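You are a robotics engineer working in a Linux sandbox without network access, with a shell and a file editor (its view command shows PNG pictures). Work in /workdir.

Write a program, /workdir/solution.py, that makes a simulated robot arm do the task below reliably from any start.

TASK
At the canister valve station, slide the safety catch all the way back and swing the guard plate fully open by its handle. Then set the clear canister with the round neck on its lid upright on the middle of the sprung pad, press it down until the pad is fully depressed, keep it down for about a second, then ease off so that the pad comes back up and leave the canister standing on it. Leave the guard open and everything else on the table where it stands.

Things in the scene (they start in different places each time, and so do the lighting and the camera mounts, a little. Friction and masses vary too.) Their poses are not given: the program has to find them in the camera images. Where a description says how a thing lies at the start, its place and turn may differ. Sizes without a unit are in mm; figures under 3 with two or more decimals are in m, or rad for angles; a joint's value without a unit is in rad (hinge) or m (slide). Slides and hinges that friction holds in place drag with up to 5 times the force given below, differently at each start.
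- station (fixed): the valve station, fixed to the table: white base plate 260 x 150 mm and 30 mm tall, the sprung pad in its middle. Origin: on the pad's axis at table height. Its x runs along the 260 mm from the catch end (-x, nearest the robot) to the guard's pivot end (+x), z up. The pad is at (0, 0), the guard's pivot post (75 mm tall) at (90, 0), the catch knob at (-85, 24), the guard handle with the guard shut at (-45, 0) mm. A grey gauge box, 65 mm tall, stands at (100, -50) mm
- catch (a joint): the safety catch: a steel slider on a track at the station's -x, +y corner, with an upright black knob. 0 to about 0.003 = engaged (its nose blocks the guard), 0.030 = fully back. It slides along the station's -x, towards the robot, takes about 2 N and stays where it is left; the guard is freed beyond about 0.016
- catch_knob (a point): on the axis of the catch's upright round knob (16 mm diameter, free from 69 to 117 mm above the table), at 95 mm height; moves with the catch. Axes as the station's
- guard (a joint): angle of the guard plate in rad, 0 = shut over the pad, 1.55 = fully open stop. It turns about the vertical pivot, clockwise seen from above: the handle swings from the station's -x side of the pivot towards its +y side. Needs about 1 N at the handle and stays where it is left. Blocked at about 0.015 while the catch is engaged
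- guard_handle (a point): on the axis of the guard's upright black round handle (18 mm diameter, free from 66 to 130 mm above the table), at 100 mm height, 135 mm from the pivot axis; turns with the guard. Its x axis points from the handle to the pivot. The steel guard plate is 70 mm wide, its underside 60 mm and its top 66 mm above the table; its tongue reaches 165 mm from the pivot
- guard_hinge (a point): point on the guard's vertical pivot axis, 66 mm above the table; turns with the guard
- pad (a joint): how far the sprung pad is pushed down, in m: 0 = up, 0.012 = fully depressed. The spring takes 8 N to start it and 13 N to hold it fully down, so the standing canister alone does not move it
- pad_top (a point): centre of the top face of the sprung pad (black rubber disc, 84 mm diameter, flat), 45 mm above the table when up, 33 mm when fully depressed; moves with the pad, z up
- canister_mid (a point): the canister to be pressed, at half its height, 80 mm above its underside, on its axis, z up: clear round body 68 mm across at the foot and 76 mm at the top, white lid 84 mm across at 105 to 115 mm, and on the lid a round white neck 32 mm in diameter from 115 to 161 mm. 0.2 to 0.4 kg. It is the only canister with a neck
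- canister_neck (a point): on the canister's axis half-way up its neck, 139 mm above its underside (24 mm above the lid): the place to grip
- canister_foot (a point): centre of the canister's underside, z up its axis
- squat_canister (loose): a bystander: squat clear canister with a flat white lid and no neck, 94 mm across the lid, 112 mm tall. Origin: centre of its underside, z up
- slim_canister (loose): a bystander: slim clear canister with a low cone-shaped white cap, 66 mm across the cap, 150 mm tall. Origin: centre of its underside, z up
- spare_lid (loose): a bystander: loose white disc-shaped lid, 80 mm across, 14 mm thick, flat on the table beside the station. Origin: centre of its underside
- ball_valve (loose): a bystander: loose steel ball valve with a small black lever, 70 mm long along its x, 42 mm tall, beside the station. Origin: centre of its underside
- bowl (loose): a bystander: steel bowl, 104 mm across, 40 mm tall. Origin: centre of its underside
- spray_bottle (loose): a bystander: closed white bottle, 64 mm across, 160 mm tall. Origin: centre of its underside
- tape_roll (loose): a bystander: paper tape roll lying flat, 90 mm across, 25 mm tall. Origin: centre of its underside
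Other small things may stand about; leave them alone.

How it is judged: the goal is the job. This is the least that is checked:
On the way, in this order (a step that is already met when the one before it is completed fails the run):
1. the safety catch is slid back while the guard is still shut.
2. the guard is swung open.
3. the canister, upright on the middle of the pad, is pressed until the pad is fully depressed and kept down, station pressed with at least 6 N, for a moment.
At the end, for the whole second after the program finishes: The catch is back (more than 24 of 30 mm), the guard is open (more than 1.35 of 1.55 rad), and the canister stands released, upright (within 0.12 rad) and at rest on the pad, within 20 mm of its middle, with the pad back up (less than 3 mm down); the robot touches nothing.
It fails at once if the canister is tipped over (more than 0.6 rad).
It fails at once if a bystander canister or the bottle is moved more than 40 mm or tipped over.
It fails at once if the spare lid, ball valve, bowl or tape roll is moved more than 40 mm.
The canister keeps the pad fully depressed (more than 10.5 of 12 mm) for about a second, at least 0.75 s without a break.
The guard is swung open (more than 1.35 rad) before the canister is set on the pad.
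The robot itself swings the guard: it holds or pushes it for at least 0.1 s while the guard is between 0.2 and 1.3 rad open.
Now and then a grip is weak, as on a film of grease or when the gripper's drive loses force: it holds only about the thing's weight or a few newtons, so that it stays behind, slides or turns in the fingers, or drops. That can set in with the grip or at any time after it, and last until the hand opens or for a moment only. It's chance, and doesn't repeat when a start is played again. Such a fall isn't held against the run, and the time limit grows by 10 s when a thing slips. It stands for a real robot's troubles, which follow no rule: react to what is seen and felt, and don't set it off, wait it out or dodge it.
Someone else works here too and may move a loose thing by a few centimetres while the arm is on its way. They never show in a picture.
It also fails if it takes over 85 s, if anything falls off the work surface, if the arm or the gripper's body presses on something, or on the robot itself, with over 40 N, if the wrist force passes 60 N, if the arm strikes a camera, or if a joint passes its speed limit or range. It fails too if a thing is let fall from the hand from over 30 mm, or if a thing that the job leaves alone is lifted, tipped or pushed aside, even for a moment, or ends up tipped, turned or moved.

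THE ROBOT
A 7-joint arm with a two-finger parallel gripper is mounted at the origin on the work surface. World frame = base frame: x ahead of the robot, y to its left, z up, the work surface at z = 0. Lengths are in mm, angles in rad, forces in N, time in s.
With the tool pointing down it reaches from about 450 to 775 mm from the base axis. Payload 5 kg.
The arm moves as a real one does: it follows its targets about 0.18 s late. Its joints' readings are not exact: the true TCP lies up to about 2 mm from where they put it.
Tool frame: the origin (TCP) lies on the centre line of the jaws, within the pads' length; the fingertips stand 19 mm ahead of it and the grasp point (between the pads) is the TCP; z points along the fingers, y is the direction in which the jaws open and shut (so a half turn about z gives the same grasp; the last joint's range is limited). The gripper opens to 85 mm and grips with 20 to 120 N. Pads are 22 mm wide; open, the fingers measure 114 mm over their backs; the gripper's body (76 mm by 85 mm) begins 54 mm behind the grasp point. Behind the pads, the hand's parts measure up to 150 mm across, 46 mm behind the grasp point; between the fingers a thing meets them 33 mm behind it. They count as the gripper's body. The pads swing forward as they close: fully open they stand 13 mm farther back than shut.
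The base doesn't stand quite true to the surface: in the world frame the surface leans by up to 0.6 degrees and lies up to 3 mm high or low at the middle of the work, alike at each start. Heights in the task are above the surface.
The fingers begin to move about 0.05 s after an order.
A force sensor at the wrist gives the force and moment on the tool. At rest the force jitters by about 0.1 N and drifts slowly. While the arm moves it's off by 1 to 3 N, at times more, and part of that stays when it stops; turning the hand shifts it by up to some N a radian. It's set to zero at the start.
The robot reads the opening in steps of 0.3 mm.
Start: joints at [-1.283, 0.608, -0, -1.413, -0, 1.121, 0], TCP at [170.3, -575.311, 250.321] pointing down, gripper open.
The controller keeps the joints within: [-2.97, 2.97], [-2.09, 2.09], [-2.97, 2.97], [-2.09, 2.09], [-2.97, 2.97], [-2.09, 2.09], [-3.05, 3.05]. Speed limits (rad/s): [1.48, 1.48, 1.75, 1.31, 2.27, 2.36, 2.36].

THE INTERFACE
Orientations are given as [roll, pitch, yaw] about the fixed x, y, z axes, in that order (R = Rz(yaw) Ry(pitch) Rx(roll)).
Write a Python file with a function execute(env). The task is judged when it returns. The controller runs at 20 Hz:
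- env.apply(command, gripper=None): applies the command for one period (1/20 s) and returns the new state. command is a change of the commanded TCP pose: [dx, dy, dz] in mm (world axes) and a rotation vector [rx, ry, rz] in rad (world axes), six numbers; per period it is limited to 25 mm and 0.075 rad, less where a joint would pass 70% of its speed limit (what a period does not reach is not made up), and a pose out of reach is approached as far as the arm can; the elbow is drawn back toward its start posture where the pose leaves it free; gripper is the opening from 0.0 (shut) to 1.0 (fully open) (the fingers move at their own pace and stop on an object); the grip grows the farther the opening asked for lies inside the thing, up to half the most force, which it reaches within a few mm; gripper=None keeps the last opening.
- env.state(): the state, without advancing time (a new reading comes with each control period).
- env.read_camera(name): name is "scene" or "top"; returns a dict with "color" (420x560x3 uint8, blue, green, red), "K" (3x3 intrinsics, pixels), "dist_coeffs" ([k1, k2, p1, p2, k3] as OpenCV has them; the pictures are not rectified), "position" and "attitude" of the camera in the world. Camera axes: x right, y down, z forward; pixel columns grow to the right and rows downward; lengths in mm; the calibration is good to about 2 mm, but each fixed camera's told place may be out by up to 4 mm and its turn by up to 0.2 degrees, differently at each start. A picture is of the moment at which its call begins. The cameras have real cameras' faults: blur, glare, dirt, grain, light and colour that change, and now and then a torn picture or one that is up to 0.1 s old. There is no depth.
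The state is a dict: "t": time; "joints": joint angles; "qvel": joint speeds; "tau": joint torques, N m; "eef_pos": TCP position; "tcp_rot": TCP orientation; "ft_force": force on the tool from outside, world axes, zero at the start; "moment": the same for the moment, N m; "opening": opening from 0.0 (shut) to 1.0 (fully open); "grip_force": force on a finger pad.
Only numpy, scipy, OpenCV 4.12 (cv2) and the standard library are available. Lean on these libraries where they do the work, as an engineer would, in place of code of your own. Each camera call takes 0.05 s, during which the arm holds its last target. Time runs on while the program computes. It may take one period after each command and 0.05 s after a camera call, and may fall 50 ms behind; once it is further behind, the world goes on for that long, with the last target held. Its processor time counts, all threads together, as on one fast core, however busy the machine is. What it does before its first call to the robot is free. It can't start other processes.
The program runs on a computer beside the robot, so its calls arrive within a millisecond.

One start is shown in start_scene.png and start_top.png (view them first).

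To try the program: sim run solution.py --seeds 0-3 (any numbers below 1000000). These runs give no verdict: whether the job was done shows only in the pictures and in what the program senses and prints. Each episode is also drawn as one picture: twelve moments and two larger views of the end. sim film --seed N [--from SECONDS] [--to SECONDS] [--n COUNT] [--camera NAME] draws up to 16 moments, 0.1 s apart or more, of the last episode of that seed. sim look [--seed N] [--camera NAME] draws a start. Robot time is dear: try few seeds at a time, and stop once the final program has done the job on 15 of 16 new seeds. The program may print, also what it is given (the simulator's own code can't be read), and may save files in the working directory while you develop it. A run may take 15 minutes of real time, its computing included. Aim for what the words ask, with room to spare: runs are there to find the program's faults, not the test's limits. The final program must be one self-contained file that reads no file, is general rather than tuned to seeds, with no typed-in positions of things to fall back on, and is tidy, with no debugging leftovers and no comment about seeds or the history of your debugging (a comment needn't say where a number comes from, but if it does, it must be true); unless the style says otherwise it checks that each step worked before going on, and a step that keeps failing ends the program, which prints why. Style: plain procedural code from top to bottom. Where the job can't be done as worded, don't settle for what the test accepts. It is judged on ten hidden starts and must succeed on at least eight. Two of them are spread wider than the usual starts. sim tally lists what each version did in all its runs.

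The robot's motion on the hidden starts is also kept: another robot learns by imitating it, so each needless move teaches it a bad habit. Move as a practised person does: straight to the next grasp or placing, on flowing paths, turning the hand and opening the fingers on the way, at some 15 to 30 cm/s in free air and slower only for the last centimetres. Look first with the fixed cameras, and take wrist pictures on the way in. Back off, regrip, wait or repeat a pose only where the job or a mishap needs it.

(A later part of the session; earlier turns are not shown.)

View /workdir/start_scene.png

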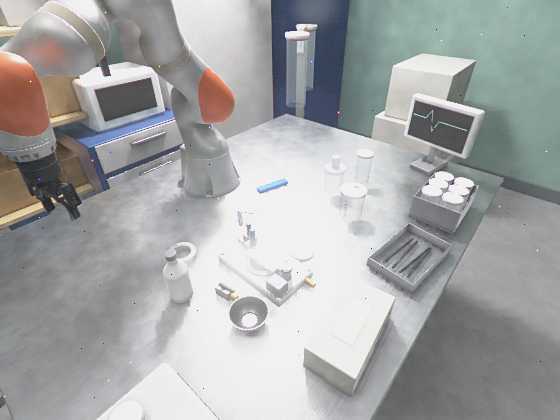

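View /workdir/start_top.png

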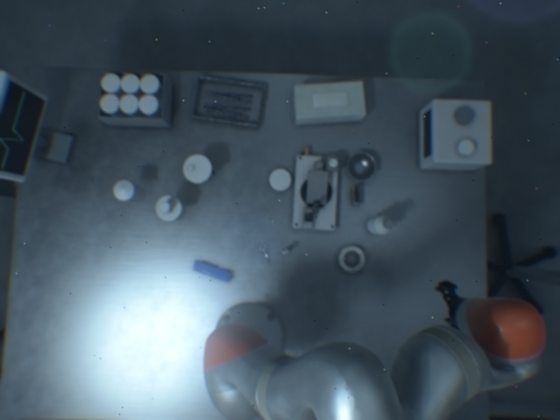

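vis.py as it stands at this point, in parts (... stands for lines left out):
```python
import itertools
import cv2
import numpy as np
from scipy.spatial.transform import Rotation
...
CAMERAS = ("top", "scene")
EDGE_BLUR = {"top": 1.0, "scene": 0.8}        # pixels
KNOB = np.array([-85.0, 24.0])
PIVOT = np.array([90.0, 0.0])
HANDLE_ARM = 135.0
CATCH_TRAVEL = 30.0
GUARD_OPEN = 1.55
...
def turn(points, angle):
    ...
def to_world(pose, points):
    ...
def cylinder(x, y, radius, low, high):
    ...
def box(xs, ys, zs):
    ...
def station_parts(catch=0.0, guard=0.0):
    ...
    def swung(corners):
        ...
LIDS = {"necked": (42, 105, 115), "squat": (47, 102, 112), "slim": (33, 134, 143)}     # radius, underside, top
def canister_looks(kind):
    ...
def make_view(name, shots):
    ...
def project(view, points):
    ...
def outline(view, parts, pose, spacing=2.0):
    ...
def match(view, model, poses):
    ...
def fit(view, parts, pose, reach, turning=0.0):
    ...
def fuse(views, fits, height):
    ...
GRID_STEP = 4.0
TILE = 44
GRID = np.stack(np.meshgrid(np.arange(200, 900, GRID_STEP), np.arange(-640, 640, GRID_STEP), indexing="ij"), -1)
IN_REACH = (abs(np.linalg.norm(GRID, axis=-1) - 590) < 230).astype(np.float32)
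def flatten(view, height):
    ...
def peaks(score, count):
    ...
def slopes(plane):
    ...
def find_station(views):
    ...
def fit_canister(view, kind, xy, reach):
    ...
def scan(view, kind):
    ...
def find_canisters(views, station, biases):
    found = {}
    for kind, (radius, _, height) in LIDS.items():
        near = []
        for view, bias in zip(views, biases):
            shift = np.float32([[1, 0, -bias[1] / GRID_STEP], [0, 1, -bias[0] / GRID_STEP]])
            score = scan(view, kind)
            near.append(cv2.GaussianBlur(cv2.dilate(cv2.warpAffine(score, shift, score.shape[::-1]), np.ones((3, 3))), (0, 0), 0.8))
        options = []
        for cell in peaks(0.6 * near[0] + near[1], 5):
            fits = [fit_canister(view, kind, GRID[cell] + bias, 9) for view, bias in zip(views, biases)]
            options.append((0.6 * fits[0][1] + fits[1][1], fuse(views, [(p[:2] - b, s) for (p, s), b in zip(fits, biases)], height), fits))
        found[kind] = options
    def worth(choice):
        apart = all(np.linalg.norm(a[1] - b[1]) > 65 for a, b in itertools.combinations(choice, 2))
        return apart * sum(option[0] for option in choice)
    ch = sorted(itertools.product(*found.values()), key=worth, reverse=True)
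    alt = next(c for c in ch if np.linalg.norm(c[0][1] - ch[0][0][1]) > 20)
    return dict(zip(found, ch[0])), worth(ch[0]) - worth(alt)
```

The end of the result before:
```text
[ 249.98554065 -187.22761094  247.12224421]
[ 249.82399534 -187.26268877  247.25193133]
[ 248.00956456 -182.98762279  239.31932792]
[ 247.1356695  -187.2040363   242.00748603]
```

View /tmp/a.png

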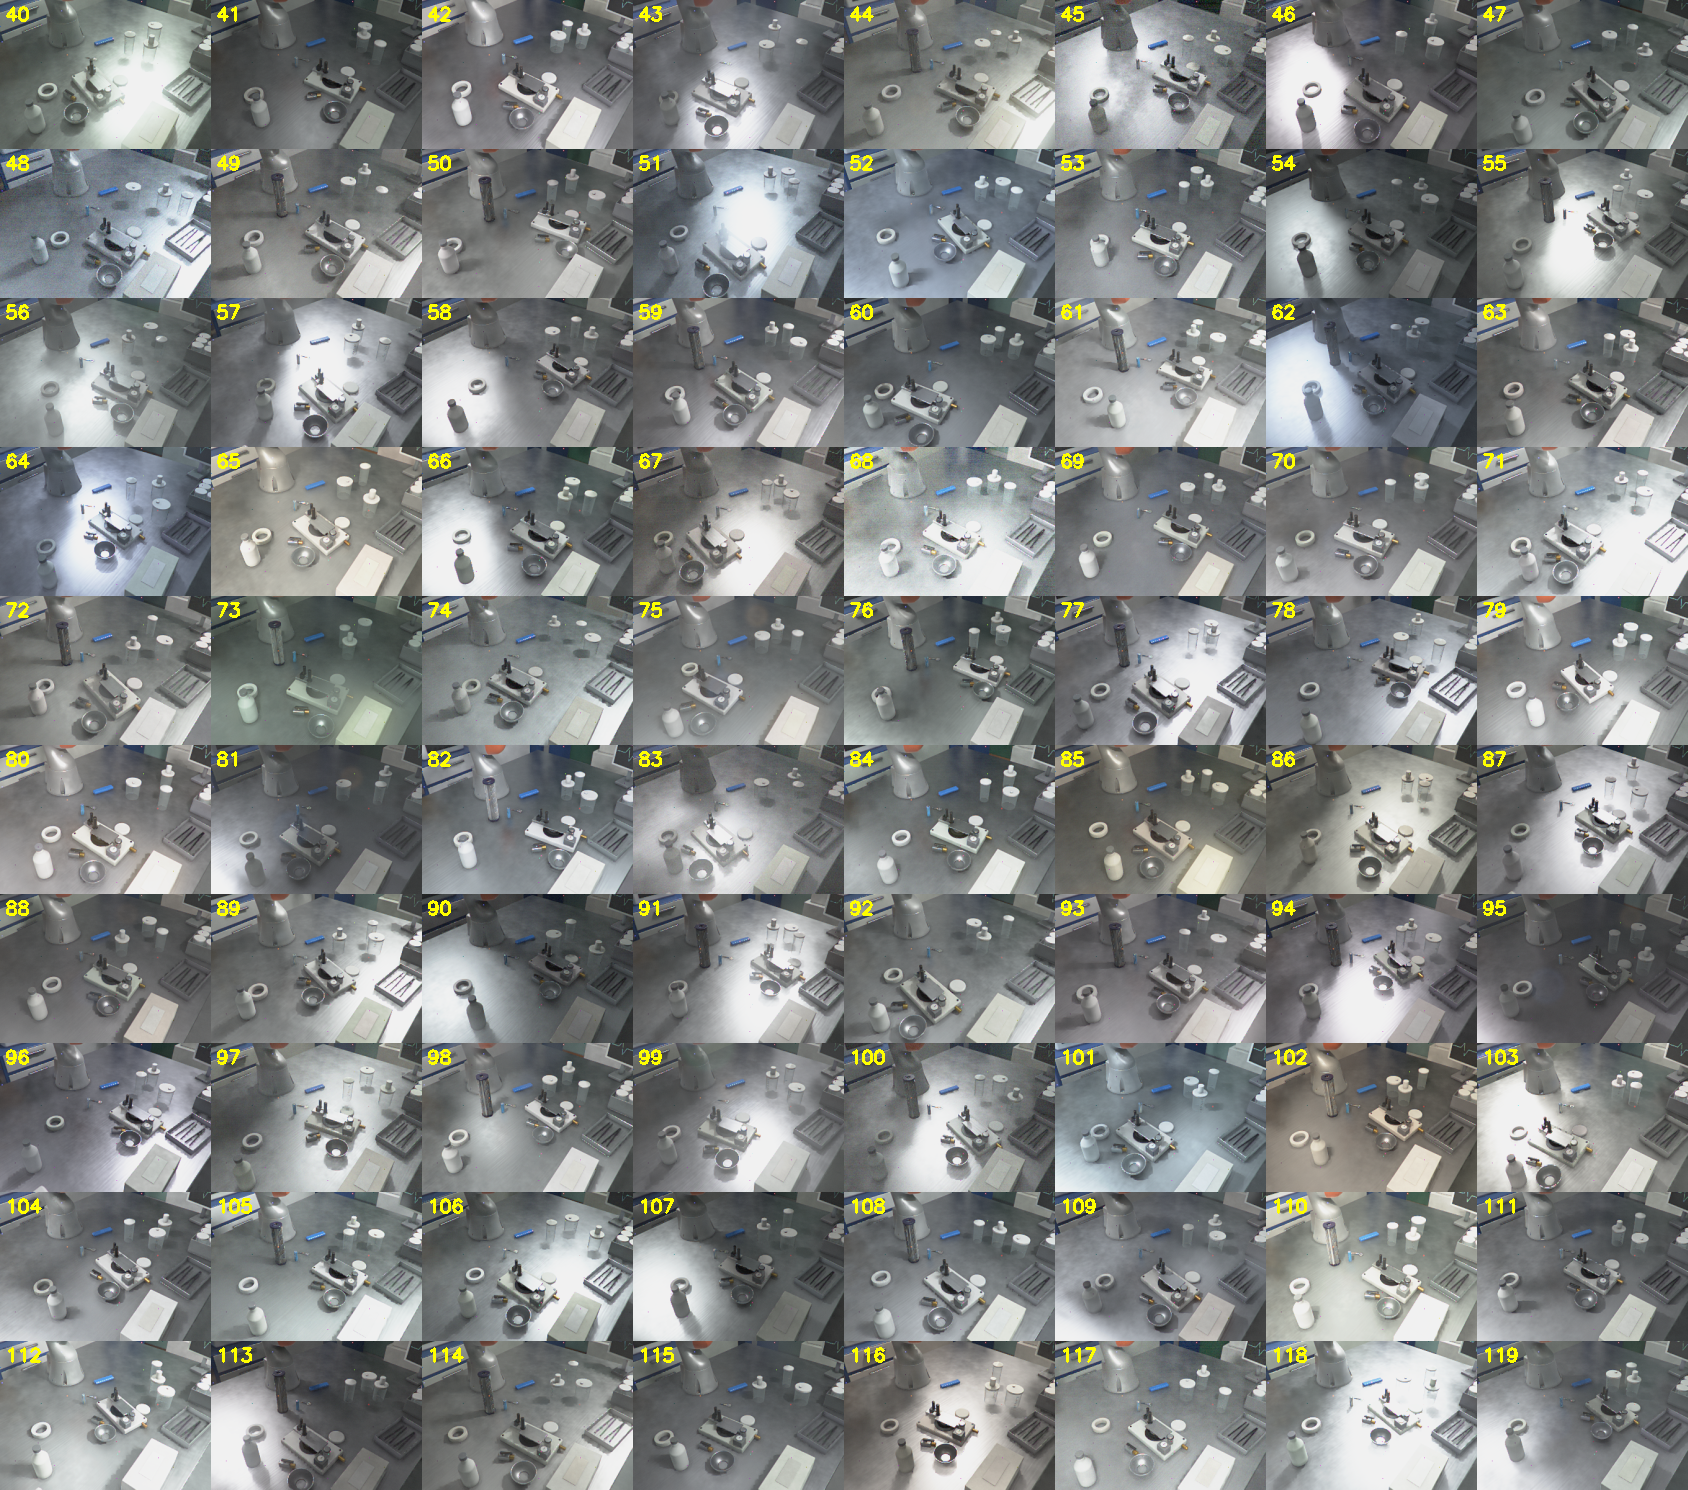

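```bash
cd /workdir; sed -i 's/peaks(0.6 \* near\[0\] + near\[1\], 5)/peaks(likeness(*near), 5)/; s/options.append((0.6 \* fits\[0\]\[1\] + fits\[1\]\[1\]/options.append((likeness(fits[0][1], fits[1][1])/' vis.py
cat >> vis.py <<'E'


def likeness(top, scene):
    """From above many round things look alike, so the top camera counts most where the other agrees."""
    return 0.3 * top + scene + 0.5 * top * scene
E
cat > wrap.py <<'E'

_execute = execute
class _Log:
    def __init__(s, env): s.env=env; s.rows=[]; s.shots=[]
    def state(s): return s.env.state()
    def apply(s, c, gripper=None):
        st=s.env.apply(c, gripper); s.rows.append((np.array(c,float),gripper,st)); return st
    def read_camera(s, n):
        t=s.env.state()['t']; r=s.env.read_camera(n); s.shots.append((t,n,r)); return r
def execute(env):
    import pickle,time,builtins,os
    global print
    e=_Log(env)
    def print(*a): builtins.print('%5.2f'%env.state()['t'],*a)
    try: _execute(e)
    finally:
        tag='%d_%d'%(int(time.time())%10**6,os.getpid()*1000+int(time.time()*1000)%1000)
        pickle.dump((e.rows,e.shots),open('/workdir/logs/%s.pkl'%tag,'wb')); builtins.print('TAG',tag)
E
cat > rr.sh <<'E'
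#!/bin/bash
# rr.sh program seeds : run with logging
mkdir -p logs; cat $1 wrap.py > dev.py; sim run dev.py --seeds $2 $3 | tee run.log | grep -v TAG
python3 - <<'P'
import re,os
for s,g in re.findall(r'seed (\d+):.*?TAG (\S+)',open('run.log').read(),re.S): os.rename('logs/%s.pkl'%g,'logs/s%s.pkl'%s)
P
E
chmod +x rr.sh
cat vis.py > p1.py; cat >> p1.py <<'E'
from scipy.interpolate import BSpline
def rot(p): return Rotation.from_euler('xyz',[np.pi,p[4],p[3]])
def execute(env):
    V=[make_view(n,[env.read_camera(n) for _ in range(3)]) for n in CAMERAS]
    st,f,g=find_station(V); print(st)
    s=env.state(); cur=np.r_[s['eef_pos'],s['tcp_rot'][2],0]
    def go(p,g=None):
        nonlocal cur,s
        s=env.apply(np.r_[p[:3]-cur[:3],(rot(p)*rot(cur).inv()).as_rotvec()],g);cur=p.copy()
    k=to_world(st,KNOB);tilt=.15
    C=np.array([cur,[450,-420,240,-.7,.05],[*k,230,st[2],tilt],[*k,150,st[2],tilt],[*k,106,st[2],tilt]])
    B=BSpline(np.r_[0,0,np.linspace(0,1,4),1,1],C,2)
    for u in np.linspace(0,1,80): go(B(u*u*(3-2*u)),40/85)
    for i in range(12): go(cur)
    o=40
    ey=np.r_[turn([0,1],st[2]),0,0,0];ex=np.r_[turn([1,0],st[2]),0,0,0]
    f0=np.array(s['ft_force'])
    while o>10 and np.linalg.norm(s['ft_force']-f0)<10:
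        o-=.5;go(cur,o/85)
    for i in range(8): go(cur)
    for i in range(30): go(cur+ey*np.clip(0.02*((s['ft_force']-f0)[:2]@ey[:2]),-.3,.3))
    for i in range(40):
        o=max(o-.3,12);go(cur+ey*np.clip(0.02*((s['ft_force']-f0)[:2]@ey[:2]),-.3,.3),o/85)
    for i in range(8): go(cur+ey*.1)
    for i in range(8): go(cur)
    for i in range(8): go(cur-ey*.1)
    for i in range(8): go(cur)
    for i in range(20): go(cur-ex*1.2)
    for i in range(50):
        if (s['ft_force']-f0)[:2]@ex[:2]>18: break
        go(cur-ex*.3)
    for i in range(10): go(cur)
    for i in range(15): go(cur,1)
E
./rr.sh p1.py 1 --film; python3 - <<'E'
import pickle,numpy as np
np.set_printoptions(precision=2,suppress=True,linewidth=200)
rows,_=pickle.load(open('logs/s1.pkl','rb'));from vis import turn
c=np.array([170.3,-575.31,250.32])
for i,(cm,g,s) in enumerate(rows):
    c=c+cm[:3]
    if i>70 or i%4==0: print('%.2f'%s['t'],turn(c,-.23),turn(c-s['eef_pos'],-.23),turn(s['ft_force'],-.23),g and round(g*85,1),'%.1f %.1f'%(s['opening']*85,s['grip_force']))
E
```

```text
seed 1: ran (17.02 s, 0.07 s of it while the program computed)
  peaks (forces smoothed over 0.04 s; joint_speed as a share of its limit): {'wrist_N': 25.7, 'joint_speed': 0.39}
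  printed:
     0.37 [ 5.38214330e+02 -2.12147428e+01  2.30120610e-01]
seed 1 drawn, picture: /workdir/pics/film_121_1.png
1 run
0.42 [  34.66 -598.98  250.32] [-0.  0. -0.] [ 0.26  0.16 -0.17] 40.0 84.9 0.0
0.62 [  48.25 -595.03  249.86] [11.41  3.31 -0.38] [-0.99  0.06 -0.2 ] 40.0 58.9 0.0
0.82 [  85.69 -583.13  248.58] [30.29  9.76 -1.  ] [-1.07  0.61 -0.63] 40.0 39.9 0.0
1.02 [ 140.4  -562.56  246.65] [45.28 17.51 -1.58] [-0.78 -1.21  0.74] 40.0 39.9 0.0
1.22 [ 204.5  -532.05  244.27] [53.72 26.37 -1.97] [-0.35  0.01 -0.32] 40.0 39.9 0.0
1.42 [ 269.57 -490.14  241.64] [54.98 36.36 -2.18] [ 1.43 -0.65 -0.18] 40.0 39.9 0.0
1.62 [ 327.46 -435.46  238.98] [49.18 47.29 -2.22] [-0.2   2.36 -1.94] 40.0 39.9 0.0
1.82 [ 370.88 -366.97  236.46] [36.95 58.86 -2.1 ] [1.97 1.05 1.16] 40.0 39.9 0.0
2.02 [ 395.17 -286.08  234.01] [20.64 68.79 -2.15] [ 0.88  0.07 -0.98] 40.0 39.9 0.0
2.22 [ 411.78 -215.13  228.81] [13.01 61.53 -4.37] [ 2.62  1.28 -1.46] 40.0 39.9 0.0
2.42 [ 423.99 -162.96  219.94] [ 9.33 46.49 -7.36] [0.69 0.29 1.29] 40.0 39.9 0.0
2.62 [ 431.45 -131.11  207.48] [  5.94  29.32 -10.41] [2.05 2.18 1.85] 40.0 39.9 0.0
2.82 [ 434.17 -119.47  191.84] [  2.38  11.94 -13.19] [0.25 1.77 1.05] 40.0 39.9 0.0
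3.02 [ 434.2  -119.36  174.79] [  0.27   1.86 -14.45] [ 0.89  1.32 -0.09] 40.0 39.9 0.0
3.22 [ 434.2  -119.36  158.59] [ -0.05   0.23 -14.01] [ 1.25  1.29 -0.47] 40.0 39.9 0.0
3.42 [ 434.2  -119.36  143.7 ] [ -0.07   0.02 -12.94] [1.52 1.23 0.55] 40.0 39.9 0.0
3.62 [ 434.2  -119.36  130.61] [ -0.06  -0.01 -11.44] [ 0.93  0.7  -0.94] 40.0 39.9 0.0
3.82 [ 434.2  -119.36  119.83] [-0.04 -0.02 -9.5 ] [ 1.2   1.22 -0.65] 40.0 39.9 0.0
3.97 [ 434.2  -119.36  113.54] [-0.02 -0.03 -7.76] [ 0.35  1.29 -1.23] 40.0 39.9 0.0
4.02 [ 434.2  -119.36  111.83] [-0.02 -0.02 -7.13] [ 0.31  1.46 -0.59] 40.0 39.9 0.0
4.07 [ 434.2  -119.36  110.32] [-0.01 -0.02 -6.47] [ 1.05  1.76 -0.28] 40.0 39.9 0.0
4.12 [ 434.2  -119.36  109.03] [-0.01 -0.03 -5.79] [ 1.09  0.86 -0.01] 40.0 39.9 0.0
4.17 [ 434.2  -119.36  107.96] [-0.   -0.02 -5.08] [ 0.43  1.26 -0.22] 40.0 39.9 0.0
4.22 [ 434.2  -119.36  107.11] [ 0.   -0.03 -4.35] [ 0.45  0.62 -0.45] 40.0 39.9 0.0
4.27 [ 434.2  -119.36  106.5 ] [ 0.   -0.03 -3.59] [ 0.83  0.88 -0.09] 40.0 39.9 0.0
4.32 [ 434.2  -119.36  106.12] [ 0.01 -0.03 -2.81] [ 0.85  1.   -0.3 ] 40.0 39.9 0.0
4.37 [ 434.2  -119.36  106.  ] [ 0.02 -0.02 -2.  ] [0.51 1.1  0.1 ] 40.0 39.9 0.0
4.42 [ 434.2  -119.36  106.  ] [ 0.02 -0.02 -1.29] [ 0.47  0.93 -0.22] None 39.9 0.0
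4.47 [ 434.2  -119.36  106.  ] [ 0.03 -0.02 -0.8 ] [ 0.42  1.05 -0.52] None 39.9 0.0
4.52 [ 434.2  -119.36  106.  ] [ 0.02 -0.02 -0.49] [ 0.68  0.81 -0.28] None 39.9 0.0
4.57 [ 434.2  -119.36  106.  ] [ 0.02 -0.01 -0.29] [ 0.63  1.   -0.41] None 39.9 0.0
4.62 [ 434.2  -119.36  106.  ] [ 0.01 -0.01 -0.18] [ 0.48  0.89 -0.22] None 39.9 0.0
4.67 [ 434.2  -119.36  106.  ] [ 0.01 -0.01 -0.11] [ 0.37  0.82 -0.3 ] None 39.9 0.0
4.72 [ 434.2  -119.36  106.  ] [ 0.   -0.   -0.06] [ 0.41  1.09 -0.22] None 39.9 0.0
4.77 [ 434.2  -119.36  106.  ] [ 0.   -0.01 -0.04] [ 0.51  1.28 -0.31] None 39.9 0.0
4.82 [ 434.2  -119.36  106.  ] [ 0.01  0.   -0.02] [ 0.56  1.22 -0.19] None 39.9 0.0
4.87 [ 434.2  -119.36  106.  ] [ 0.   -0.   -0.01] [ 0.61  0.93 -0.17] None 39.9 0.0
4.92 [ 434.2  -119.36  106.  ] [ 0.01 -0.   -0.  ] [ 0.59  0.98 -0.29] None 39.9 0.0
4.97 [ 434.2  -119.36  106.  ] [ 0.  0. -0.] [ 0.34  1.01 -0.27] None 39.9 0.0
5.02 [ 434.2  -119.36  106.  ] [ 0. -0. -0.] [ 0.4   1.05 -0.11] 39.5 39.9 0.0
5.07 [ 434.2  -119.36  106.  ] [0. 0. 0.] [ 0.39  0.82 -0.02] 39.0 39.6 0.0
5.12 [ 434.2  -119.36  106.  ] [0.01 0.   0.  ] [ 0.54  0.97 -0.04] 38.5 39.1 0.0
5.17 [ 434.2  -119.36  106.  ] [0.01 0.   0.  ] [ 0.38  1.07 -0.24] 38.0 38.6 0.0
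5.22 [ 434.2  -119.36  106.  ] [ 0. -0.  0.] [ 0.4   1.03 -0.  ] 37.5 38.0 0.0
5.27 [ 434.2  -119.36  106.  ] [ 0. -0.  0.] [ 0.39  1.17 -0.03] 37.0 37.5 0.0
5.32 [ 434.2  -119.36  106.  ] [ 0.01 -0.01  0.  ] [0.47 0.96 0.15] 36.5 36.9 0.0
5.37 [ 434.2  -119.36  106.  ] [ 0.01 -0.    0.  ] [0.52 1.09 0.14] 36.0 36.4 0.0
5.42 [ 434.2  -119.36  106.  ] [0. 0. 0.] [ 0.55  1.02 -0.07] 35.5 36.1 0.0
5.47 [ 434.2  -119.36  106.  ] [0. 0. 0.] [ 0.36  1.11 -0.  ] 35.0 35.6 0.0
5.52 [ 434.2  -119.36  106.  ] [0.01 0.   0.  ] [0.49 0.85 0.09] 34.5 35.1 0.0
5.57 [ 434.2  -119.36  106.  ] [-0.  0.  0.] [0.5  1.12 0.18] 34.0 34.5 0.0
5.62 [ 434.2  -119.36  106.  ] [0. 0. 0.] [ 0.41  1.03 -0.05] 33.5 34.0 0.0
5.67 [ 434.2  -119.36  106.  ] [-0. -0. -0.] [0.21 0.99 0.07] 33.0 33.5 0.0
5.72 [ 434.2  -119.36  106.  ] [ 0.  0. -0.] [ 0.41  1.08 -0.02] 32.5 32.9 0.0
5.77 [ 434.2  -119.36  106.  ] [ 0. -0.  0.] [ 0.21  1.14 -0.09] 32.0 32.4 0.0
5.82 [ 434.2  -119.36  106.  ] [ 0. -0.  0.] [ 0.43  1.02 -0.09] 31.5 32.1 0.0
5.87 [ 434.2  -119.36  106.  ] [ 0. -0.  0.] [0.65 1.05 0.09] 31.0 31.6 0.0
5.92 [ 434.2  -119.36  106.  ] [ 0.   -0.01  0.  ] [ 0.3   0.81 -0.11] 30.5 31.1 0.0
5.97 [ 434.2  -119.36  106.  ] [-0. -0.  0.] [0.26 1.19 0.07] 30.0 30.5 0.0
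6.02 [ 434.2  -119.36  106.  ] [0. 0. 0.] [ 0.43  1.1  -0.13] 29.5 30.0 0.0
6.07 [ 434.2  -119.36  106.  ] [0. 0. 0.] [ 0.34  1.08 -0.14] 29.0 29.5 0.0
6.12 [ 434.2  -119.36  106.  ] [0. 0. 0.] [ 0.36  1.06 -0.04] 28.5 28.9 0.0
6.17 [ 434.2  -119.36  106.  ] [ 0. -0.  0.] [ 0.23  0.9  -0.06] 28.0 28.6 0.0
6.22 [ 434.2  -119.36  106.  ] [-0.    0.02  0.  ] [0.28 0.3  0.45] 27.5 28.1 0.4
6.27 [ 434.2  -119.36  106.  ] [-0.02  0.13 -0.03] [-0.04 -1.55  1.33] 27.0 27.6 1.3
6.32 [ 434.2  -119.36  106.  ] [-0.04  0.24 -0.06] [-0.25 -3.4   1.89] 26.5 27.0 2.3
6.37 [ 434.2  -119.36  106.  ] [-0.05  0.36 -0.09] [-0.42 -5.39  2.72] 26.0 26.5 3.2
6.42 [ 434.2  -119.36  106.  ] [-0.06  0.48 -0.11] [-0.4  -7.12  3.91] 25.5 26.2 4.1
6.47 [ 434.2  -119.36  106.  ] [-0.08  0.6  -0.14] [-0.38 -8.92  4.6 ] 25.0 25.7 5.1
6.52 [ 434.2  -119.36  106.  ] [-0.09  0.71 -0.16] [ -0.52 -11.11   5.53] None 25.2 6.0
6.57 [ 434.2  -119.36  106.  ] [-0.09  0.74 -0.16] [ -0.16 -10.6    5.36] None 25.2 5.9
6.62 [ 434.2  -119.36  106.  ] [-0.09  0.74 -0.16] [ -0.31 -10.72   5.48] None 25.2 5.9
6.67 [ 434.2  -119.36  106.  ] [-0.08  0.73 -0.16] [ -0.33 -10.73   5.66] None 25.2 5.9
6.72 [ 434.2  -119.36  106.  ] [-0.08  0.74 -0.16] [ -0.25 -10.75   5.31] None 25.2 6.0
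6.77 [ 434.2  -119.36  106.  ] [-0.09  0.73 -0.16] [ -0.24 -10.77   5.54] None 25.2 6.0
6.82 [ 434.2  -119.36  106.  ] [-0.09  0.74 -0.16] [ -0.26 -10.72   5.35] None 25.2 6.0
6.87 [ 434.2  -119.36  106.  ] [-0.09  0.74 -0.16] [ -0.25 -10.72   5.35] None 25.2 6.0
6.92 [ 434.2 -119.6  106. ] [-0.08  0.52 -0.16] [ -0.36 -10.61   5.31] None 25.2 6.0
6.97 [ 434.2  -119.83  106.  ] [-0.08  0.3  -0.16] [ -0.18 -10.33   5.54] None 25.2 5.8
7.02 [ 434.2  -120.06  106.  ] [-0.08  0.13 -0.16] [-0.03 -9.55  5.31] None 25.2 5.3
7.07 [ 434.2  -120.27  106.  ] [-0.07  0.01 -0.16] [-0.07 -8.47  4.99] None 25.2 4.7
7.12 [ 434.2  -120.46  106.  ] [-0.06 -0.07 -0.15] [-0.47 -6.78  5.17] None 25.2 4.0
7.17 [ 434.2  -120.61  106.  ] [-0.05 -0.13 -0.13] [-0.35 -5.57  4.85] None 25.2 3.3
7.22 [ 434.2  -120.75  106.  ] [-0.05 -0.16 -0.13] [-0.18 -4.07  4.77] None 25.2 2.7
7.27 [ 434.2  -120.85  106.  ] [-0.04 -0.17 -0.11] [-0.1  -3.16  3.56] None 25.2 2.0
7.32 [ 434.2  -120.93  106.  ] [-0.04 -0.18 -0.09] [-0.01 -2.06  2.8 ] None 25.2 1.5
7.37 [ 434.2  -120.99  106.  ] [-0.03 -0.17 -0.07] [ 0.05 -1.06  2.04] None 24.9 1.0
7.42 [ 434.2  -121.03  106.  ] [-0.02 -0.16 -0.04] [ 0.14 -0.38  1.13] None 24.9 0.6
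7.47 [ 434.2  -121.06  106.  ] [-0.02 -0.13 -0.03] [0.37 0.17 0.92] None 24.9 0.4
7.52 [ 434.2  -121.08  106.  ] [-0.02 -0.11 -0.02] [0.21 0.76 0.48] None 24.9 0.2
7.57 [ 434.2  -121.08  106.  ] [-0.02 -0.09 -0.01] [0.1  1.07 0.08] None 24.9 0.0
7.62 [ 434.2  -121.08  106.  ] [-0.   -0.06 -0.  ] [0.15 1.28 0.  ] None 24.9 0.0
7.67 [ 434.2  -121.08  106.  ] [-0.   -0.03 -0.  ] [0.31 0.91 0.06] None 24.9 0.0
7.72 [ 434.2  -121.08  106.  ] [-0.   -0.03 -0.  ] [0.39 1.06 0.22] None 24.9 0.0
7.77 [ 434.2  -121.08  106.  ] [-0.   -0.01  0.  ] [0.37 1.07 0.1 ] None 24.9 0.0
7.82 [ 434.2  -121.08  106.  ] [-0.   -0.01 -0.  ] [0.35 1.01 0.3 ] None 24.9 0.0
7.87 [ 434.2  -121.08  106.  ] [ 0. -0.  0.] [0.38 1.04 0.27] None 24.9 0.0
7.92 [ 434.2  -121.08  106.  ] [0. 0. 0.] [0.27 1.03 0.12] None 24.9 0.0
7.97 [ 434.2  -121.08  106.  ] [0. 0. 0.] [0.53 0.93 0.15] None 24.9 0.0
8.02 [ 434.2  -121.08  106.  ] [0. 0. 0.] [0.36 0.99 0.35] None 24.9 0.0
8.07 [ 434.2  -121.08  106.  ] [0. 0. 0.] [0.48 1.09 0.11] None 24.9 0.0
8.12 [ 434.2  -121.08  106.  ] [0. 0. 0.] [0.25 0.97 0.32] None 24.9 0.0
8.17 [ 434.2  -121.08  106.  ] [ 0.  0. -0.] [0.41 1.08 0.13] None 24.9 0.0
8.22 [ 434.2  -121.08  106.  ] [ 0. -0.  0.] [ 0.43  1.11 -0.01] None 24.9 0.0
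8.27 [ 434.2  -121.07  106.  ] [0. 0. 0.] [ 0.37  0.98 -0.04] None 24.9 0.0
8.32 [ 434.2  -121.08  106.  ] [-0.   -0.01  0.  ] [0.24 0.99 0.15] None 24.9 0.0
8.37 [ 434.2  -121.08  106.  ] [ 0. -0.  0.] [0.24 1.   0.32] None 24.9 0.0
8.42 [ 434.2  -121.08  106.  ] [ 0. -0. -0.] [0.39 0.96 0.31] 24.7 24.9 0.0
8.47 [ 434.2  -121.08  106.  ] [-0.    0.02 -0.  ] [0.42 0.3  0.42] 24.4 24.6 0.3
8.52 [ 434.2  -121.09  106.  ] [-0.01  0.06 -0.02] [ 0.08 -0.69  0.98] 24.1 24.4 0.8
8.57 [ 434.2  -121.13  106.  ] [-0.02  0.1  -0.03] [ 0.04 -1.79  1.26] 23.8 24.1 1.4
8.62 [ 434.2  -121.18  106.  ] [-0.03  0.12 -0.04] [ 0.06 -2.67  1.62] 23.5 23.8 1.9
8.67 [ 434.2  -121.25  106.  ] [-0.04  0.13 -0.06] [-0.13 -3.54  2.09] 23.2 23.6 2.3
8.72 [ 434.2  -121.35  106.  ] [-0.04  0.13 -0.07] [-0.12 -4.45  2.33] 22.9 23.3 2.8
8.77 [ 434.2  -121.46  106.  ] [-0.05  0.12 -0.08] [ 0.13 -5.29  2.85] 22.6 23.0 3.1
8.82 [ 434.2  -121.58  106.  ] [-0.06  0.11 -0.1 ] [-0.23 -5.87  3.29] 22.3 22.8 3.4
8.87 [ 434.2  -121.72  106.  ] [-0.06  0.09 -0.1 ] [-0.33 -6.12  3.8 ] 22.0 22.5 3.6
8.92 [ 434.2  -121.86  106.  ] [-0.07  0.08 -0.11] [-0.48 -6.3   3.85] 21.7 22.2 3.8
8.97 [ 434.2  -122.01  106.  ] [-0.07  0.06 -0.12] [-0.27 -6.72  4.08] 21.4 21.7 3.9
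9.02 [ 434.2  -122.16  106.  ] [-0.08  0.05 -0.13] [-0.21 -6.91  4.16] 21.1 21.4 4.0
9.07 [ 434.2  -122.32  106.  ] [-0.08  0.04 -0.14] [-0.17 -6.85  4.53] 20.8 21.2 4.0
9.12 [ 434.2  -122.48  106.  ] [-0.08  0.03 -0.14] [-0.22 -7.21  4.98] 20.5 20.9 4.1
9.17 [ 434.2  -122.64  106.  ] [-0.09  0.02 -0.15] [-0.31 -7.34  5.21] 20.2 20.6 4.1
9.22 [ 434.2  -122.81  106.  ] [-0.09  0.   -0.15] [-0.02 -7.15  5.67] 19.9 20.3 4.1
9.27 [ 434.2  -122.97  106.  ] [-0.1   0.   -0.16] [ 0.04 -6.85  5.66] 19.6 20.1 4.0
9.32 [ 434.2  -123.13  106.  ] [-0.1   0.   -0.16] [-0.16 -6.59  5.87] 19.3 19.8 4.0
9.37 [ 434.2  -123.28  106.  ] [-0.1   0.01 -0.17] [-0.08 -6.85  6.35] 19.0 19.3 4.0
9.42 [ 434.2  -123.44  106.  ] [-0.11  0.   -0.17] [-0.19 -6.53  6.31] 18.7 19.0 3.9
9.47 [ 434.2  -123.59  106.  ] [-0.11  0.02 -0.18] [-0.02 -6.63  6.6 ] 18.4 18.7 3.9
9.52 [ 434.2  -123.74  106.  ] [-0.11  0.01 -0.18] [-0.09 -6.61  6.91] 18.1 18.5 3.9
9.57 [ 434.2 -123.9  106. ] [-0.11  0.01 -0.19] [ 0.02 -6.69  7.2 ] 17.8 18.2 3.9
9.62 [ 434.2  -124.05  106.  ] [-0.12  0.01 -0.19] [-0.06 -6.35  7.42] 17.5 17.9 3.9
9.67 [ 434.2 -124.2  106. ] [-0.12  0.02 -0.19] [ 0.12 -6.53  7.49] 17.2 17.7 3.9
9.72 [ 434.2  -124.35  106.  ] [-0.12  0.02 -0.2 ] [ 0.15 -6.5   7.81] 16.9 17.4 3.9
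9.77 [ 434.2 -124.5  106. ] [-0.13  0.03 -0.2 ] [ 0.   -6.46  8.14] 16.6 16.9 3.9
9.82 [ 434.2  -124.65  106.  ] [-0.13  0.02 -0.2 ] [-0.14 -6.47  8.2 ] 16.3 16.6 3.9
9.87 [ 434.2 -124.8  106. ] [-0.13  0.03 -0.21] [-0.24 -6.66  8.06] 16.0 16.3 3.9
9.92 [ 434.2  -124.95  106.  ] [-0.13  0.03 -0.2 ] [-0.42 -6.51  7.52] 15.7 16.1 3.9
9.97 [ 434.2 -125.1  106. ] [-0.14  0.02 -0.21] [-0.43 -6.33  8.03] 15.4 15.8 5.1
10.02 [ 434.2  -125.25  106.  ] [-0.14 -0.02 -0.22] [-0.33 -4.94  8.97] 15.1 15.5 10.6
10.07 [ 434.2  -125.37  106.  ] [-0.15 -0.06 -0.23] [-0.21 -3.7  10.05] 14.8 15.5 16.9
10.12 [ 434.2  -125.46  106.  ] [-0.15 -0.08 -0.25] [-0.32 -2.58 10.96] 14.5 15.3 23.4
10.17 [ 434.2  -125.53  106.  ] [-0.15 -0.09 -0.26] [-0.27 -1.37 12.26] 14.2 15.3 30.1
10.22 [ 434.2  -125.58  106.  ] [-0.16 -0.09 -0.27] [-0.03 -0.55 12.76] 13.9 15.0 36.9
10.27 [ 434.2  -125.61  106.  ] [-0.16 -0.07 -0.28] [-0.13  0.3  13.67] 13.6 14.7 43.8
10.32 [ 434.2  -125.63  106.  ] [-0.17 -0.05 -0.29] [-0.24  0.9  14.54] 13.3 14.7 50.8
10.37 [ 434.2  -125.63  106.  ] [-0.17 -0.03 -0.31] [-0.41  1.47 15.25] 13.0 14.5 57.9
10.42 [ 434.2  -125.53  106.  ] [-0.17  0.09 -0.31] [-0.21  1.94 15.38] None 14.5 58.4
10.47 [ 434.2  -125.43  106.  ] [-0.18  0.18 -0.31] [-0.32  1.71 15.43] None 14.5 58.4
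10.52 [ 434.2  -125.33  106.  ] [-0.17  0.27 -0.31] [-0.31  1.22 15.56] None 14.5 58.4
10.57 [ 434.2  -125.23  106.  ] [-0.17  0.34 -0.31] [-0.38  0.76 15.19] None 14.5 58.3
10.62 [ 434.2  -125.13  106.  ] [-0.18  0.41 -0.31] [-0.14  0.06 15.19] None 14.5 58.2
10.67 [ 434.2  -125.03  106.  ] [-0.18  0.48 -0.32] [-0.43 -0.79 15.13] None 14.5 58.2
10.72 [ 434.2  -124.93  106.  ] [-0.17  0.54 -0.31] [-0.58 -1.72 14.8 ] None 14.5 58.3
10.77 [ 434.2  -124.83  106.  ] [-0.18  0.6  -0.32] [-0.43 -2.75 14.63] None 14.5 58.3
10.82 [ 434.2  -124.83  106.  ] [-0.18  0.55 -0.32] [-0.44 -3.38 14.54] None 14.5 58.3
10.87 [ 434.2  -124.83  106.  ] [-0.18  0.52 -0.32] [-0.55 -4.11 14.35] None 14.5 58.3
10.92 [ 434.2  -124.83  106.  ] [-0.18  0.5  -0.32] [-0.35 -4.6  14.36] None 14.5 58.3
10.97 [ 434.2  -124.83  106.  ] [-0.18  0.49 -0.32] [-0.39 -4.83 14.29] None 14.5 58.3
11.02 [ 434.2  -124.83  106.  ] [-0.18  0.48 -0.32] [-0.38 -5.   14.33] None 14.5 58.3
11.07 [ 434.2  -124.83  106.  ] [-0.18  0.48 -0.32] [-0.35 -5.13 14.26] None 14.5 58.3
11.12 [ 434.2  -124.83  106.  ] [-0.18  0.47 -0.32] [-0.38 -5.23 14.24] None 14.5 58.3
11.17 [ 434.2  -124.83  106.  ] [-0.18  0.47 -0.32] [-0.2  -5.45 14.18] None 14.5 58.3
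11.22 [ 434.2  -124.93  106.  ] [-0.18  0.37 -0.32] [-0.27 -5.19 14.42] None 14.5 58.3
11.27 [ 434.2  -125.03  106.  ] [-0.18  0.28 -0.32] [-0.35 -5.   14.11] None 14.5 58.3
11.32 [ 434.2  -125.13  106.  ] [-0.17  0.2  -0.32] [-0.24 -4.42 14.47] None 14.5 58.3
11.37 [ 434.2  -125.23  106.  ] [-0.18  0.13 -0.32] [-0.16 -3.77 14.42] None 14.5 58.3
11.42 [ 434.2  -125.33  106.  ] [-0.18  0.06 -0.32] [-0.23 -2.99 14.56] None 14.5 58.3
11.47 [ 434.2  -125.43  106.  ] [-0.18 -0.01 -0.32] [ 0.04 -2.19 14.73] None 14.5 58.3
11.52 [ 434.2  -125.53  106.  ] [-0.18 -0.07 -0.31] [-0.04 -1.43 15.02] None 14.5 58.4
11.57 [ 434.2  -125.63  106.  ] [-0.17 -0.13 -0.31] [-0.1  -0.47 14.8 ] None 14.5 58.4
11.62 [ 434.2  -125.63  106.  ] [-0.17 -0.08 -0.31] [-0.2   0.54 14.99] None 14.5 58.5
11.67 [ 434.2  -125.63  106.  ] [-0.17 -0.05 -0.31] [-0.08  0.94 15.07] None 14.5 58.5
11.72 [ 434.2  -125.63  106.  ] [-0.17 -0.03 -0.31] [-0.04  1.37 15.29] None 14.5 58.5
11.77 [ 434.2  -125.63  106.  ] [-0.18 -0.02 -0.31] [ 0.04  1.76 15.44] None 14.5 58.5
11.82 [ 434.2  -125.63  106.  ] [-0.17 -0.01 -0.31] [-0.06  1.86 15.3 ] None 14.5 58.5
11.87 [ 434.2  -125.63  106.  ] [-0.17 -0.   -0.31] [-0.04  2.06 15.26] None 14.5 58.5
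11.92 [ 434.2  -125.63  106.  ] [-0.17 -0.   -0.31] [-0.23  2.2  15.37] None 14.5 58.5
11.97 [ 434.2  -125.63  106.  ] [-0.17  0.   -0.31] [ 0.    2.   15.34] None 14.5 58.5
12.02 [ 433.   -125.63  106.  ] [-1.37  0.01 -0.31] [ 0.26  2.03 15.38] None 14.5 58.5
12.07 [ 431.8  -125.63  106.  ] [-2.48  0.01 -0.31] [ 2.47  1.89 14.52] None 14.5 58.5
12.12 [ 430.6  -125.63  106.  ] [-3.44  0.03 -0.33] [ 6.68  2.53 12.36] None 14.5 58.3
12.17 [ 429.4  -125.63  106.  ] [-4.09  0.06 -0.33] [ 6.39  2.5  11.39] None 14.5 58.3
12.22 [ 428.2  -125.63  106.  ] [-4.35  0.04 -0.31] [ 6.49  2.38 11.5 ] None 14.5 58.3
12.27 [ 427.   -125.63  106.  ] [-4.57  0.04 -0.31] [ 6.18  2.71 10.73] None 14.5 58.3
12.32 [ 425.8  -125.63  106.  ] [-4.69  0.03 -0.32] [ 6.05  2.2  11.04] None 14.5 58.3
12.37 [ 424.6  -125.63  106.  ] [-4.76  0.03 -0.32] [ 5.78  2.4  11.  ] None 14.5 58.3
12.42 [ 423.4  -125.63  106.  ] [-4.8   0.02 -0.32] [ 5.73  2.44 11.97] None 14.5 58.3
12.47 [ 422.2  -125.63  106.  ] [-4.82  0.02 -0.32] [ 5.97  3.12 12.13] None 14.5 58.3
12.52 [ 421.   -125.63  106.  ] [-4.84  0.01 -0.32] [ 5.71  3.34 12.68] None 14.5 58.3
12.57 [ 419.8  -125.63  106.  ] [-4.85  0.01 -0.32] [ 6.22  3.22 12.3 ] None 14.5 58.3
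12.62 [ 418.6  -125.63  106.  ] [-4.85  0.   -0.32] [ 6.34  3.41 12.32] None 14.5 58.3
12.67 [ 417.4  -125.63  106.  ] [-4.86  0.   -0.32] [ 6.15  3.48 12.82] None 14.5 58.3
12.72 [ 416.2  -125.63  106.  ] [-4.86 -0.   -0.32] [ 5.46  3.07 12.73] None 14.5 58.3
12.77 [ 415.   -125.63  106.  ] [-4.86  0.   -0.32] [ 5.27  3.15 12.73] None 14.5 58.3
12.82 [ 413.8  -125.63  106.  ] [-4.86 -0.   -0.32] [ 6.33  3.29 12.32] None 14.5 58.3
12.87 [ 412.6  -125.63  106.  ] [-4.86 -0.   -0.32] [ 6.43  3.41 12.27] None 14.5 58.3
12.92 [ 411.4  -125.63  106.  ] [-4.86 -0.01 -0.32] [ 6.55  3.48 12.96] None 14.5 58.3
12.97 [ 410.2  -125.63  106.  ] [-4.86 -0.01 -0.33] [ 6.31  3.78 13.08] None 14.5 58.4
13.02 [ 409.9  -125.63  106.  ] [-3.97 -0.02 -0.33] [ 5.62  3.07 13.15] None 14.5 58.4
13.07 [ 409.6  -125.63  106.  ] [-3.2  -0.03 -0.32] [ 5.93  3.85 13.21] None 14.5 58.4
13.12 [ 409.3  -125.63  106.  ] [-2.67 -0.02 -0.33] [ 6.01  4.2  13.2 ] None 14.5 58.4
13.17 [ 409.   -125.63  106.  ] [-2.35 -0.02 -0.35] [ 5.75  4.01 14.49] None 14.5 58.5
13.22 [ 408.7  -125.63  106.  ] [-2.11 -0.02 -0.35] [ 6.05  3.47 14.67] None 14.5 58.5
13.27 [ 408.4  -125.63  106.  ] [-1.97 -0.02 -0.35] [ 6.37  4.24 14.26] None 14.5 58.5
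13.32 [ 408.1  -125.63  106.  ] [-1.89 -0.02 -0.35] [ 6.29  4.26 14.42] None 14.5 58.6
13.37 [ 407.8  -125.63  106.  ] [-1.84 -0.03 -0.35] [ 6.37  4.   14.66] None 14.5 58.6
13.42 [ 407.5  -125.63  106.  ] [-1.81 -0.03 -0.35] [ 5.97  3.82 14.47] None 14.5 58.6
13.47 [ 407.2  -125.63  106.  ] [-1.79 -0.03 -0.35] [ 6.2   3.94 14.87] None 14.5 58.6
13.52 [ 406.9  -125.63  106.  ] [-1.78 -0.04 -0.35] [ 6.23  4.43 14.84] None 14.5 58.6
13.57 [ 406.6  -125.63  106.  ] [-1.78 -0.05 -0.35] [ 6.25  4.22 14.82] None 14.5 58.6
13.62 [ 406.3  -125.63  106.  ] [-1.77 -0.06 -0.35] [ 5.98  4.4  14.4 ] None 14.5 58.6
13.67 [ 406.   -125.63  106.  ] [-1.77 -0.07 -0.35] [ 6.54  4.61 14.64] None 14.5 58.6
13.72 [ 405.7  -125.63  106.  ] [-1.77 -0.08 -0.35] [ 5.8   4.89 14.45] None 14.5 58.6
13.77 [ 405.4  -125.63  106.  ] [-1.76 -0.08 -0.35] [ 6.46  5.09 14.45] None 14.5 58.7
13.82 [ 405.1  -125.63  106.  ] [-1.76 -0.09 -0.35] [ 6.52  4.87 14.33] None 14.5 58.7
13.87 [ 404.8  -125.63  106.  ] [-1.76 -0.09 -0.34] [ 6.48  5.32 14.4 ] None 14.5 58.7
13.92 [ 404.5  -125.63  106.  ] [-1.76 -0.08 -0.34] [ 5.99  5.31 14.64] None 14.5 58.7
13.97 [ 404.2  -125.63  106.  ] [-1.75 -0.06 -0.34] [ 5.88  5.23 14.54] None 14.5 58.7
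14.02 [ 403.9  -125.63  106.  ] [-1.76 -0.06 -0.34] [ 6.15  4.66 14.44] None 14.5 58.7
14.07 [ 403.6  -125.63  106.  ] [-1.76 -0.05 -0.35] [ 5.91  4.63 14.99] None 14.5 58.7
14.12 [ 403.3  -125.63  106.  ] [-1.76 -0.06 -0.35] [ 6.18  4.61 14.8 ] None 14.5 58.7
14.17 [ 403.   -125.63  106.  ] [-1.82 -0.06 -0.35] [ 8.32  4.86 14.54] None 14.5 58.7
14.22 [ 402.7  -125.63  106.  ] [-2.01 -0.05 -0.36] [10.28  5.09 12.74] None 14.5 58.6
14.27 [ 402.4  -125.63  106.  ] [-2.18 -0.05 -0.37] [12.17  5.28 11.76] None 14.5 58.5
14.32 [ 402.1  -125.63  106.  ] [-2.36 -0.03 -0.38] [13.82  5.48 10.49] None 14.5 58.4
14.37 [ 401.8  -125.63  106.  ] [-2.53 -0.03 -0.39] [15.75  5.64  9.34] None 14.5 58.3
14.42 [ 401.5  -125.63  106.  ] [-2.71 -0.02 -0.4 ] [17.62  5.76  7.95] None 14.5 58.3
14.47 [ 401.2  -125.63  106.  ] [-2.89 -0.01 -0.41] [19.68  6.17  6.73] None 14.5 58.3
14.52 [ 401.2  -125.63  106.  ] [-2.76 -0.   -0.41] [21.53  6.21  5.77] None 14.5 58.3
14.57 [ 401.2  -125.63  106.  ] [-2.67  0.   -0.42] [22.96  6.15  4.62] None 14.5 58.3
14.62 [ 401.2  -125.63  106.  ] [-2.6   0.   -0.43] [24.25  6.34  3.9 ] None 14.5 58.3
14.67 [ 401.2  -125.63  106.  ] [-2.56  0.   -0.43] [25.    6.27  3.55] None 14.5 58.3
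14.72 [ 401.2  -125.63  106.  ] [-2.54  0.01 -0.43] [25.26  6.25  3.34] None 14.5 58.3
14.77 [ 401.2  -125.63  106.  ] [-2.52  0.01 -0.43] [25.68  6.37  3.2 ] None 14.5 58.3
14.82 [ 401.2  -125.63  106.  ] [-2.52  0.01 -0.44] [25.6   6.18  3.  ] None 14.5 58.3
14.87 [ 401.2  -125.63  106.  ] [-2.51 -0.   -0.43] [25.63  6.42  2.99] None 14.5 58.3
14.92 [ 401.2  -125.63  106.  ] [-2.49 -0.   -0.44] [25.69  6.53  3.13] None 14.5 58.3
14.97 [ 401.2  -125.63  106.  ] [-2.48  0.   -0.43] [25.63  6.48  3.25] None 14.5 58.3
15.02 [ 401.2  -125.63  106.  ] [-2.48 -0.   -0.44] [25.56  6.22  3.41] 85 14.5 58.3
15.07 [ 401.2  -125.63  106.  ] [-1.08 -0.05 -0.24] [-1.17  1.69  0.5 ] 85 20.3 0.0
15.12 [ 401.2  -125.63  106.  ] [-0.14 -0.02 -0.06] [-0.22  0.64  0.09] 85 27.8 0.0
15.17 [ 401.2  -125.63  106.  ] [-0.02 -0.   -0.01] [0.34 0.63 0.26] 85 35.1 0.0
15.22 [ 401.2  -125.63  106.  ] [ 0. -0. -0.] [0.47 0.79 0.16] 85 42.6 0.0
15.27 [ 401.2  -125.63  106.  ] [ 0. -0.  0.] [0.45 0.76 0.31] 85 50.1 0.0
15.32 [ 401.2  -125.63  106.  ] [ 0. -0. -0.] [0.69 0.75 0.1 ] 85 57.3 0.0
15.37 [ 401.2  -125.63  106.  ] [0. 0. 0.] [0.52 0.52 0.27] 85 64.5 0.0
15.42 [ 401.2  -125.63  106.  ] [ 0.   -0.01  0.  ] [0.61 0.56 0.14] 85 71.5 0.0
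15.47 [ 401.2  -125.63  106.  ] [ 0.  0. -0.] [0.63 0.57 0.19] 85 78.2 0.0
15.52 [ 401.2  -125.63  106.  ] [-0. -0. -0.] [0.69 0.65 0.29] 85 84.1 0.0
15.57 [ 401.2  -125.63  106.  ] [ 0.01 -0.    0.  ] [0.52 0.63 0.04] 85 84.9 0.0
15.62 [ 401.2  -125.63  106.  ] [-0.  0. -0.] [0.6  0.62 0.15] 85 84.9 0.0
15.67 [ 401.2  -125.63  106.  ] [-0. -0. -0.] [0.46 0.59 0.06] 85 84.9 0.0
15.72 [ 401.2  -125.63  106.  ] [ 0.   -0.01 -0.  ] [0.7  0.62 0.05] 85 84.9 0.0
```

View /workdir/pics/film_121_1.png

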